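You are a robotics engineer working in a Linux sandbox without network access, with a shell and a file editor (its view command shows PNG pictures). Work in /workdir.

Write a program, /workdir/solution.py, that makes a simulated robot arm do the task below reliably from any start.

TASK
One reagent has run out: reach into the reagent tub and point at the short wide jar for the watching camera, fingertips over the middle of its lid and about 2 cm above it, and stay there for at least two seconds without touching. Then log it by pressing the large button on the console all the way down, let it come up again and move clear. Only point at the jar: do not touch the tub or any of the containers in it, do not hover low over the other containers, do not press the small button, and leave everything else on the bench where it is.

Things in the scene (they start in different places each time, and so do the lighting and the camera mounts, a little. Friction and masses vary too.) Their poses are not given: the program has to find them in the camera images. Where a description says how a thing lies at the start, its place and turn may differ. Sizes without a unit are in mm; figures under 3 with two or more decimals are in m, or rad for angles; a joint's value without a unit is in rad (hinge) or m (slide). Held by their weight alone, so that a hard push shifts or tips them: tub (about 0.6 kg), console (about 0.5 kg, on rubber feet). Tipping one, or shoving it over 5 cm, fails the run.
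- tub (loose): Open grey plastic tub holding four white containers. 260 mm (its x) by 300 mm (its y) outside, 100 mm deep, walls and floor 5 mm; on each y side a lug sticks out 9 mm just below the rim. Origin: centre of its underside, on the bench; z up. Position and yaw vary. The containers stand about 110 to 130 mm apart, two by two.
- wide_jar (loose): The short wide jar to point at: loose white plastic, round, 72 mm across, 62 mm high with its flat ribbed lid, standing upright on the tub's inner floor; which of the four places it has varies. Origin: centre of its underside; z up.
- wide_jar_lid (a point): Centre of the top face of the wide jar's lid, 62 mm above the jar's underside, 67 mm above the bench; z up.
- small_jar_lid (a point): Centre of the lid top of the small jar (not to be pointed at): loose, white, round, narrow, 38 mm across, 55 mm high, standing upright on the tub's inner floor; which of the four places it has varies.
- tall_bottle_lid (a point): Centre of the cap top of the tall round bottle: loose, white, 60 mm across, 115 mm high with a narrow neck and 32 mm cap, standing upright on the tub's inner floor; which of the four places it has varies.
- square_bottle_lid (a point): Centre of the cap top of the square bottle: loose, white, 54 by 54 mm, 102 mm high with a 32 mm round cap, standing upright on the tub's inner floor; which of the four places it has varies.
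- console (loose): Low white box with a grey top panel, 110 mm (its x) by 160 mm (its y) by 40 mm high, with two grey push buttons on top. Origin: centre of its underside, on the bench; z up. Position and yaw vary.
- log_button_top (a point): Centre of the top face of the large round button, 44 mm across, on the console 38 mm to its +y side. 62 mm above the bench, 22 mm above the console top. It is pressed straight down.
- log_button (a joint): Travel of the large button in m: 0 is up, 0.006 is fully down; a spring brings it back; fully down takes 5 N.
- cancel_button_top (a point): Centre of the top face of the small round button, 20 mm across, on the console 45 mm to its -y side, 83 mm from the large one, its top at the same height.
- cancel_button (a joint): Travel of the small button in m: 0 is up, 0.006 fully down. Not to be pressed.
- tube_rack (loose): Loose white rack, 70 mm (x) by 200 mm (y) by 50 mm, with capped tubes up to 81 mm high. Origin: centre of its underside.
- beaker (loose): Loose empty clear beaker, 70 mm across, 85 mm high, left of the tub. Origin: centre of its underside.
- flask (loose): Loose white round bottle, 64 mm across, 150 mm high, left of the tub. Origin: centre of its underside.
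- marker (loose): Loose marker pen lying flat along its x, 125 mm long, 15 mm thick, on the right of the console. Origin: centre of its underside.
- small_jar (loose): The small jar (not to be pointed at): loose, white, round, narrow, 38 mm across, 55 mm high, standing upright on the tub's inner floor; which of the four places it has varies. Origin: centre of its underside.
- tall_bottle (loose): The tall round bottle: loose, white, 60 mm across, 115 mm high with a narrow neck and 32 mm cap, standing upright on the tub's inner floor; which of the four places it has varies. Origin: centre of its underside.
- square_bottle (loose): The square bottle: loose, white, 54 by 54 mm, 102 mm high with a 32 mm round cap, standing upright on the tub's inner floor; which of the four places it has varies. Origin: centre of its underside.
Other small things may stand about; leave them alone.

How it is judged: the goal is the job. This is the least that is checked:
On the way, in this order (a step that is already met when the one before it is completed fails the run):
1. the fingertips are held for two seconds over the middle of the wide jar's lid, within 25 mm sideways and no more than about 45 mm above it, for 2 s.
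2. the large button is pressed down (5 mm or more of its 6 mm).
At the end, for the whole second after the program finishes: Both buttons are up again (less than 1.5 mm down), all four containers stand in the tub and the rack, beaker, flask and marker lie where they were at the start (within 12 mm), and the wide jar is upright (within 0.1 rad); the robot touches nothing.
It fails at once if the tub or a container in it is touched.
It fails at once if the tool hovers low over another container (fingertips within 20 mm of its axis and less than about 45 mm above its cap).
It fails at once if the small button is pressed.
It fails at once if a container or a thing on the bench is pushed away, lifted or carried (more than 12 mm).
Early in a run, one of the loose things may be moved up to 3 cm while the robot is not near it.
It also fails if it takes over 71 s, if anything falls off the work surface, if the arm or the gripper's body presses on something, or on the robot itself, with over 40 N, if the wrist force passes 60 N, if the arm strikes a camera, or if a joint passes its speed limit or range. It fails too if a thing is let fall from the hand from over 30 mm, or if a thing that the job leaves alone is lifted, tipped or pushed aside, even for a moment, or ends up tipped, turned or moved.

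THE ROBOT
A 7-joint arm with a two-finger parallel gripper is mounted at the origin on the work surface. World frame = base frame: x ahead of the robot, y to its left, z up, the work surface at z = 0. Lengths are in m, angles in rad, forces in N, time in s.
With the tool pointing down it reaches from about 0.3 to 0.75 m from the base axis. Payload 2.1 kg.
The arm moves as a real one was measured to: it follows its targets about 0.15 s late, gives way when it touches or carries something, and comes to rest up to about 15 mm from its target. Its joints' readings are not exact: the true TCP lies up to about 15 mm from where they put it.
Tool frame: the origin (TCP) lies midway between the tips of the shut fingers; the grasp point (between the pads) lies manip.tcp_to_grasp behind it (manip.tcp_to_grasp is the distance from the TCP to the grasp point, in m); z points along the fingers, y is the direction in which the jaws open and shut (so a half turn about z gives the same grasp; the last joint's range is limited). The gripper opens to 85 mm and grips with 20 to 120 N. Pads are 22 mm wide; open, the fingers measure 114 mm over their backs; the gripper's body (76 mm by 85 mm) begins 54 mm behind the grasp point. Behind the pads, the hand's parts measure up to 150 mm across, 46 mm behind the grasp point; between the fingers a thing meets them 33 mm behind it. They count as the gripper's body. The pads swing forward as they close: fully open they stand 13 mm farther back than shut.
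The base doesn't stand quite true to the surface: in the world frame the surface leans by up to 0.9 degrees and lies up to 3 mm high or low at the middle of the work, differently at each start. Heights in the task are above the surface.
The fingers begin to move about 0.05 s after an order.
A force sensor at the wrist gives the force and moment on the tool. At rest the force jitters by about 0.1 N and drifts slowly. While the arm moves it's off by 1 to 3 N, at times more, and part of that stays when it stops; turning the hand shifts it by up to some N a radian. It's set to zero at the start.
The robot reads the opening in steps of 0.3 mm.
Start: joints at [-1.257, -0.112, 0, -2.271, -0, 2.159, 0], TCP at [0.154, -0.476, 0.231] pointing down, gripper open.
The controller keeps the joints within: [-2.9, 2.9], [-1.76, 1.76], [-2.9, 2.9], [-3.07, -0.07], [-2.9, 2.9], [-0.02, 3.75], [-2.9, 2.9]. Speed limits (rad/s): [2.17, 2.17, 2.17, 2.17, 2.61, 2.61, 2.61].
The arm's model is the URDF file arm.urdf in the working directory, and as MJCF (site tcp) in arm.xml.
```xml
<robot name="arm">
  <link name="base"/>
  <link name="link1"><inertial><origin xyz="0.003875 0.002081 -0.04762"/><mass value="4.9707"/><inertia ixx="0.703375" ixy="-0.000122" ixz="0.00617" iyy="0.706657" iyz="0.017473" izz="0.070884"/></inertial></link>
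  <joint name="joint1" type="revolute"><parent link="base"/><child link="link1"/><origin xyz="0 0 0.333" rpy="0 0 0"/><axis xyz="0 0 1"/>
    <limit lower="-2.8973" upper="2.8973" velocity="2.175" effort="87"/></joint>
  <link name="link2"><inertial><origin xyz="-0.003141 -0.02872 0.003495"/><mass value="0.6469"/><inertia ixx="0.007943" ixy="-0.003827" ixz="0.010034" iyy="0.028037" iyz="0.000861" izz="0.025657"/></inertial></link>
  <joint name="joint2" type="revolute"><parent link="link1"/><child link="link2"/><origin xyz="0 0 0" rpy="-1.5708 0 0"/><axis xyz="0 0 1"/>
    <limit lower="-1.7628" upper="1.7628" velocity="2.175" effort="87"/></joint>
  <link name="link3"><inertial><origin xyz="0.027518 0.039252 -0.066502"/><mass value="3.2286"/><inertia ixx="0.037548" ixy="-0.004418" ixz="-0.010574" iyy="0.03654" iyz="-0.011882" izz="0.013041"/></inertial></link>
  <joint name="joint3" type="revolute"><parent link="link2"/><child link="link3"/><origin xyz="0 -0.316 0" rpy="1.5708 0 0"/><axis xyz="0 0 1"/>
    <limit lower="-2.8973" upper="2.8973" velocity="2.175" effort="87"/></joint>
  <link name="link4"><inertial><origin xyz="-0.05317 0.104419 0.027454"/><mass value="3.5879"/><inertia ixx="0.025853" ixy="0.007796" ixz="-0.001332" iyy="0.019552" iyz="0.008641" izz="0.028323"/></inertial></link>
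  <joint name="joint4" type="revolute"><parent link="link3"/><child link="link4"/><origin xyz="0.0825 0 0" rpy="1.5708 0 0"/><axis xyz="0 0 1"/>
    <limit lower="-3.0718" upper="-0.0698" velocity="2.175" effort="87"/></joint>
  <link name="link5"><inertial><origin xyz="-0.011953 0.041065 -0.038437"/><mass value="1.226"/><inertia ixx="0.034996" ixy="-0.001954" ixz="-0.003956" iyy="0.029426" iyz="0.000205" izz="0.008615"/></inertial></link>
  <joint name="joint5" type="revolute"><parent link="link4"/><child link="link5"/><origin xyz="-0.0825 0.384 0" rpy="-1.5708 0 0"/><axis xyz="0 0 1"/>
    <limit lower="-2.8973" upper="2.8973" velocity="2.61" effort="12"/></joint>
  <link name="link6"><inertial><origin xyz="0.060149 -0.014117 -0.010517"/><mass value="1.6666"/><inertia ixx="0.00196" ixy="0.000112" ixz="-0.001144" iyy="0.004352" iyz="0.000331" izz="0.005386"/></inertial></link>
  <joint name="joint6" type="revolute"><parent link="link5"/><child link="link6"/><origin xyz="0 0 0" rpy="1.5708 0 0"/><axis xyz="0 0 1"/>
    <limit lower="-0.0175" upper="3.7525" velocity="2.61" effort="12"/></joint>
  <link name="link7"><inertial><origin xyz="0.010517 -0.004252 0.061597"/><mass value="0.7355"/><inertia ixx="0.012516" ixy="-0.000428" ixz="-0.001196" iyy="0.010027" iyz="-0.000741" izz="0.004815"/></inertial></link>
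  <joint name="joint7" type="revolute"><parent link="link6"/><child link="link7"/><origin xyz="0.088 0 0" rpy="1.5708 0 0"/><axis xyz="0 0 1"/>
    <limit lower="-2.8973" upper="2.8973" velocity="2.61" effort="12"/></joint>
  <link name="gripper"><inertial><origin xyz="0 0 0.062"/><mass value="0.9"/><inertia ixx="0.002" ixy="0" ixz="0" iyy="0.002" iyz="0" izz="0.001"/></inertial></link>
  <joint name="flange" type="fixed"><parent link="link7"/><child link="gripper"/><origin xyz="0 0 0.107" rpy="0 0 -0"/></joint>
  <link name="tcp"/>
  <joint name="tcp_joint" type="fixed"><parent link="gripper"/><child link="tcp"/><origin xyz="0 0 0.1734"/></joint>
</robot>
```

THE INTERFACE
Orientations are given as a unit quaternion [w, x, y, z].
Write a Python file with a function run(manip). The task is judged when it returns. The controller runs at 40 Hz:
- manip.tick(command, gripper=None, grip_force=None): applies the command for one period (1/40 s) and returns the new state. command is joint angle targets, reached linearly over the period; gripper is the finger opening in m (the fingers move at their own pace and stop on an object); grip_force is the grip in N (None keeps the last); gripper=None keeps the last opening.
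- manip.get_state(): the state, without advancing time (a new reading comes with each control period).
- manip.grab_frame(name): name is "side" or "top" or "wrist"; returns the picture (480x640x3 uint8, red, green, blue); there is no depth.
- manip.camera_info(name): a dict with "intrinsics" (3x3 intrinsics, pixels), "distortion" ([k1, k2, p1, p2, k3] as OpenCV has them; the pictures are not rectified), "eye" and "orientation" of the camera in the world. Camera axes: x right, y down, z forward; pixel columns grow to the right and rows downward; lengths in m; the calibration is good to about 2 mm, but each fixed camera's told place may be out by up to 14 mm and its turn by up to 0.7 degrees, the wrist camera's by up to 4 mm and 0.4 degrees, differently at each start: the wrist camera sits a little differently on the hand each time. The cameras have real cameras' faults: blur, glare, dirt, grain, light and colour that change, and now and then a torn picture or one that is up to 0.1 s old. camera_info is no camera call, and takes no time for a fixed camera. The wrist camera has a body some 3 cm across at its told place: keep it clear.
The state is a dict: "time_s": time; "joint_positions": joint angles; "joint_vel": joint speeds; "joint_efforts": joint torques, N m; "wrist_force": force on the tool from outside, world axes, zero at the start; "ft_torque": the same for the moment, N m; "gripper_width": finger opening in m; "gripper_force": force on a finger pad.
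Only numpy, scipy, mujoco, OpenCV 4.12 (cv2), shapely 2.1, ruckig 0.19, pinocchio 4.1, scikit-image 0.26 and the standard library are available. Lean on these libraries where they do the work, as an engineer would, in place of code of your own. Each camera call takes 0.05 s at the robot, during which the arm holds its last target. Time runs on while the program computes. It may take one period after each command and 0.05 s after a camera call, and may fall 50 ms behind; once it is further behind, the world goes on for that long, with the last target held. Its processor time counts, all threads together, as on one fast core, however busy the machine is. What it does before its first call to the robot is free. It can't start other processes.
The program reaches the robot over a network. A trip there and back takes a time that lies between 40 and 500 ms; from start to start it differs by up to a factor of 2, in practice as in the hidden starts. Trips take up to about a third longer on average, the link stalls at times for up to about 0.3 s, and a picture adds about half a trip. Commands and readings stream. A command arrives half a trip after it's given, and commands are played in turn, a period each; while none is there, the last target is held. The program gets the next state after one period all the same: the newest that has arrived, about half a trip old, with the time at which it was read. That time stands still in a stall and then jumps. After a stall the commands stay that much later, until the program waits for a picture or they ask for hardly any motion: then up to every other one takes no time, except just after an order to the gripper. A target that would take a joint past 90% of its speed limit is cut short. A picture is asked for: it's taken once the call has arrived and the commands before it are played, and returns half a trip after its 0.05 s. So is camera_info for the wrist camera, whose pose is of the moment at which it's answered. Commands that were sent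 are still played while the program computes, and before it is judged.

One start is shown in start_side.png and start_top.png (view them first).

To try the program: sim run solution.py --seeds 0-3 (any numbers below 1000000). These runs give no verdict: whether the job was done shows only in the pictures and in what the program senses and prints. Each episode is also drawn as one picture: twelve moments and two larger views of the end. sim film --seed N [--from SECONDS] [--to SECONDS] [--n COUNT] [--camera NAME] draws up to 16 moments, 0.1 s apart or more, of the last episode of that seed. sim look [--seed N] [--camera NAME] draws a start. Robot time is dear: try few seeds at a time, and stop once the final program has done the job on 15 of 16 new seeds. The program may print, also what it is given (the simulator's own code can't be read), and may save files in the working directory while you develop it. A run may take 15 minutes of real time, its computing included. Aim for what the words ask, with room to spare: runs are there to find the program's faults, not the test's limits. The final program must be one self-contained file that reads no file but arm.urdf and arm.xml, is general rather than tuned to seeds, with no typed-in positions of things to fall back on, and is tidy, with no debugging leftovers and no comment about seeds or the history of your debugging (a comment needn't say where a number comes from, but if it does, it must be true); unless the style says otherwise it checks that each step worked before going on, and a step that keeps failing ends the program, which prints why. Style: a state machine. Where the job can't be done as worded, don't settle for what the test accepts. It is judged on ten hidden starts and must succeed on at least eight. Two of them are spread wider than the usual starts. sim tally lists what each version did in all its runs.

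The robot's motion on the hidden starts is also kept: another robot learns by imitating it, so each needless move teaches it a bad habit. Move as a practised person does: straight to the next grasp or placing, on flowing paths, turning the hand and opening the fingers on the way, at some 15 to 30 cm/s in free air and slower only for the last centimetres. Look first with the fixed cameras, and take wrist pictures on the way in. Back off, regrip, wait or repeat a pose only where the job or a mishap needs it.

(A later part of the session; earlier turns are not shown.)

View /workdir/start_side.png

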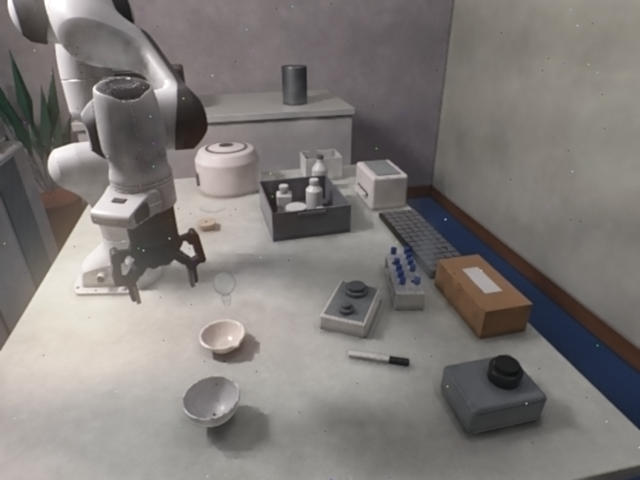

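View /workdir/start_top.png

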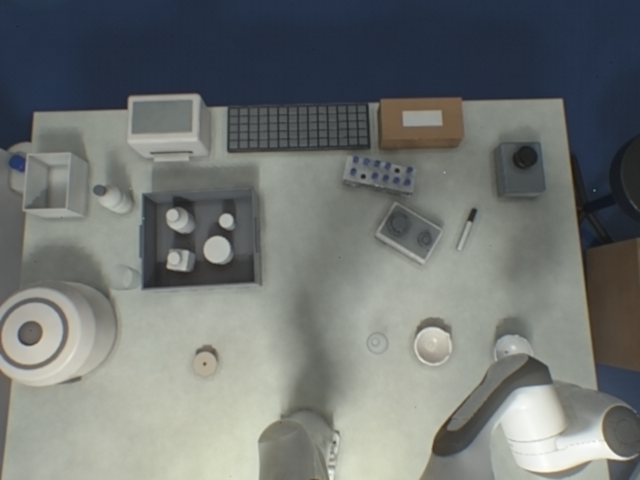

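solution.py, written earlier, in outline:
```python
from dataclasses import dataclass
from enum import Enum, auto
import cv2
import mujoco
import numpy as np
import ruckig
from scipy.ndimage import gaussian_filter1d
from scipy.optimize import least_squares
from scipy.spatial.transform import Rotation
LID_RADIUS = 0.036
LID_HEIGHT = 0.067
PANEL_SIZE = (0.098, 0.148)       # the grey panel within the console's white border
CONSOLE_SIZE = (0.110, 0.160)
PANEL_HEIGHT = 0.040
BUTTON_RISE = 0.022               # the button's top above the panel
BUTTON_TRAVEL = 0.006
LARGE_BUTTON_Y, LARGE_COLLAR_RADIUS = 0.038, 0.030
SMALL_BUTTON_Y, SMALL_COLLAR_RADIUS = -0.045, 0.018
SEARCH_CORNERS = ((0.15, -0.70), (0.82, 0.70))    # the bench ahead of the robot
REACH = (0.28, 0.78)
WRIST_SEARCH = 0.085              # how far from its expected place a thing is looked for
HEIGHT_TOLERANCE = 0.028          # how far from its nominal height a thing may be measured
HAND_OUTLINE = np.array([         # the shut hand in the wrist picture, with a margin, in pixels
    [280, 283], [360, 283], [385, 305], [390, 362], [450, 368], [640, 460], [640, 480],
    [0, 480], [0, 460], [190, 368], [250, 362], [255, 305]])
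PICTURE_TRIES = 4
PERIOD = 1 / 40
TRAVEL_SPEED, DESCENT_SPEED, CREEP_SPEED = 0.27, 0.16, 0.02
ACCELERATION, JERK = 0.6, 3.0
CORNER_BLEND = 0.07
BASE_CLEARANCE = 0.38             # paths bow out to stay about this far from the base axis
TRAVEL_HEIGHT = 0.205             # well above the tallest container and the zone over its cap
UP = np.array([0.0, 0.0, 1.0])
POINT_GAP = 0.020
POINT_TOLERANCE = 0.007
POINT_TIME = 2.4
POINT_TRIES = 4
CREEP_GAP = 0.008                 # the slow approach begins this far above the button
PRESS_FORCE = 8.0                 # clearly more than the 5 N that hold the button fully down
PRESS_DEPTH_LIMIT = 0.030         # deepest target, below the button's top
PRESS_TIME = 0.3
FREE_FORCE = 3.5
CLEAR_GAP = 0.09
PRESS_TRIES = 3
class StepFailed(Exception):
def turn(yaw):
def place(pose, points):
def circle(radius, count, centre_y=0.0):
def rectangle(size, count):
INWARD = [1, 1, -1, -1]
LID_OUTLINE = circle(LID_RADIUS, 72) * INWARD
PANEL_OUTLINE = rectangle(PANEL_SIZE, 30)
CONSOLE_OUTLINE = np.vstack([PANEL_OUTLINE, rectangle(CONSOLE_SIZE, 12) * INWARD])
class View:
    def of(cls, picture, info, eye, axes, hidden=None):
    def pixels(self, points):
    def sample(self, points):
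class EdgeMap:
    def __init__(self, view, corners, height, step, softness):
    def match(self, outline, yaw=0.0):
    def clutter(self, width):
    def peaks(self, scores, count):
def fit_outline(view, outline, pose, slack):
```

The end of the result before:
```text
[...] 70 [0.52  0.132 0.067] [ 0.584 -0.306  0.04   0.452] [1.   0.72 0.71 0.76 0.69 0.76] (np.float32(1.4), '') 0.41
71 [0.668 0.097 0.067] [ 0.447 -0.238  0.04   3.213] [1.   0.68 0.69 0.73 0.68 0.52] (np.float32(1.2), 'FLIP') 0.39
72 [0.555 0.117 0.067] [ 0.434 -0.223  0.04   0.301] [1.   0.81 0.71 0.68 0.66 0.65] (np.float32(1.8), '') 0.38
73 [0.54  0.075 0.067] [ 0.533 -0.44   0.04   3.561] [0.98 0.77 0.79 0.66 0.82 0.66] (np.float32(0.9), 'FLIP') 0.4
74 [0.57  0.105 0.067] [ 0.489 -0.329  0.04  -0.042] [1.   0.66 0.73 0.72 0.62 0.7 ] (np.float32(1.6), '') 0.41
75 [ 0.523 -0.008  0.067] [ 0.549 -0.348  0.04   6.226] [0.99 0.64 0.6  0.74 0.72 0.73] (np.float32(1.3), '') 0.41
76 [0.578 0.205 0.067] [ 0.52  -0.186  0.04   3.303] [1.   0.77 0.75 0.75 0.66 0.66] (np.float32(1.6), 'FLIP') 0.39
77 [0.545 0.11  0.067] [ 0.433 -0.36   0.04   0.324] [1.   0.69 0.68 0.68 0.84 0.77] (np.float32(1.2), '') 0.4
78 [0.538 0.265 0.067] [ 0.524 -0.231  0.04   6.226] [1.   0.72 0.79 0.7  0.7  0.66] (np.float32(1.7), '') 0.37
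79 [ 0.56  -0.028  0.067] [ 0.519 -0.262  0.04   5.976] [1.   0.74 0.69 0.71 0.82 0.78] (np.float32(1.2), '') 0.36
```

```bash
cd /workdir; cat > dev/t5.py <<'E'
import sys,pickle,time,glob; sys.path.insert(0,'.')
import solution as S
from solution import *
np.set_printoptions(precision=2,suppress=True,linewidth=200)
info=pickle.load(open('data/probe.pkl','rb'))['top'][0]
G=np.dstack(np.meshgrid(np.arange(-.044,.0441,.002),np.arange(-.068,.0681,.002)))
P=[];ims=[]
for s in range(80):
    im=cv2.imread(f'data/top/{s}.png')[...,::-1].copy();v=View.of(im,info,*Robot.camera_pose(info))
    c=spot_console(v)
    if s in(23,31):
        im=cv2.resize(im,None,fx=5,fy=5,interpolation=cv2.INTER_CUBIC);U=v.pixels(place(c,PANEL_OUTLINE[:,:2]))*5+2
        for u in U:cv2.circle(im,tuple(u.astype(int)),1,(255,0,0),-1)
        u=U.mean(0).astype(int);ims.append(im[u[1]-300:u[1]+300,u[0]-300:u[0]+300]);continue
    if np.cos(c[3])<0:c[3]+=np.pi
    P.append(np.log(v.sample(place(c+[0,0,.006,0],G))[0]+10))
nt=len(P)
for f in sorted(glob.glob('data/run_h_*')):
    d=pickle.load(open(f,'rb'))
    W=[x for x in d['frames'] if x[0]=='wrist'][1::2];I=[x for x in d['infos'] if x[0]=='wrist'][1:]
    v=View.of(W[3][1],I[3][1],*Robot.camera_pose(I[3][1]),HAND_OUTLINE)
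    c=find_console(v,around(v.eye*1.15,.2),np.radians(np.arange(-60,60,4)),.003,.0012,2)[0]
    if np.cos(c[3])<0:c[3]+=np.pi
    P.append(np.log(v.sample(place(c+[0,0,.006,0],G))[0]+10))
P=np.array(P);pickle.dump((P,G,nt),open('data/patches.pkl','wb'))
rl=np.linalg.norm(G-[0,.038],axis=2);rs=np.linalg.norm(G-[0,-.045],axis=2)
def feats(p):
    b=cv2.GaussianBlur(p,(0,0),.8);g=np.hypot(cv2.Sobel(b,-1,1,0),cv2.Sobel(b,-1,0,1));m=np.median(g)
    hp=cv2.GaussianBlur(p,(0,0),5)-b;
    bh=cv2.morphologyEx(b,cv2.MORPH_BLACKHAT,np.ones((9,9)))
    return dict(grad=g/(g+m),bh=bh/(bh+np.mean(bh)),dark=np.tanh(hp/np.median(abs(hp))/2))
F=[feats(p) for p in P]
for k in F[0]:
  for nm,T in dict(a=((rl>.02)&(rl<.032))|((rs>.008)&(rs<.02)),b=((rl>.018)&(rl<.034))|(rs<.022),c=((rl>.022)&(rl<.032))|((rs>.01)&(rs<.02))).items():
    cc=lambda x:np.corrcoef(x.ravel(),T.ravel())[0,1]
    r=np.array([(cc(f[k]),cc(f[k][::-1,::-1])) for f in F]);d=r[:,0]-r[:,1]
    print(k,nm,np.sort(r[:nt,0])[:4],np.sort(d[:nt])[:6],np.median(d),r[nt:].ravel())
m=np.hstack([cv2.resize(np.mean([f[k] for f in F],0),(400,600)) for k in F[0]])
cv2.imwrite('m.png',np.hstack(ims+[np.dstack([np.clip(m*255,0,255).astype('u1')]*3)]))
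E
python dev/t5.py
```

View /workdir/m.png

```text
grad a [-0.02  0.05  0.08  0.08] [-0.09 -0.    0.05  0.06  0.08  0.09] 0.20235674955900096 [ 0.27  0.1   0.13 -0.    0.33  0.06]
grad b [0.05 0.12 0.16 0.17] [-0.04  0.14  0.19  0.19  0.2   0.21] 0.32509554040899497 [ 0.32  0.11  0.2  -0.06  0.37  0.05]
grad c [-0.03  0.02  0.03  0.04] [-0.09 -0.04  0.03  0.06  0.06  0.08] 0.17975585894464227 [0.26 0.08 0.13 0.   0.3  0.04]
bh a [0.25 0.25 0.28 0.29] [0.18 0.19 0.21 0.25 0.31 0.32] 0.574236974766255 [ 0.43 -0.05  0.28  0.01  0.26  0.01]
bh b [0.39 0.39 0.4  0.4 ] [0.35 0.36 0.36 0.4  0.41 0.47] 0.6630376608122975 [ 0.54 -0.09  0.36 -0.02  0.39 -0.02]
bh c [0.23 0.24 0.25 0.29] [0.19 0.19 0.21 0.25 0.3  0.31] 0.569920677599317 [ 0.4  -0.06  0.26 -0.    0.25  0.  ]
dark a [0.12 0.15 0.19 0.25] [0.06 0.07 0.14 0.19 0.19 0.28] 0.5493358315063716 [ 0.39 -0.04  0.32 -0.01  0.17 -0.01]
dark b [0.3  0.3  0.33 0.34] [0.24 0.28 0.31 0.33 0.34 0.39] 0.6519443919703317 [ 0.52 -0.08  0.41 -0.04  0.3  -0.02]
dark c [0.12 0.14 0.15 0.26] [0.08 0.08 0.13 0.23 0.23 0.33] 0.5427959718098013 [ 0.38 -0.05  0.31 -0.02  0.17 -0.02]
```

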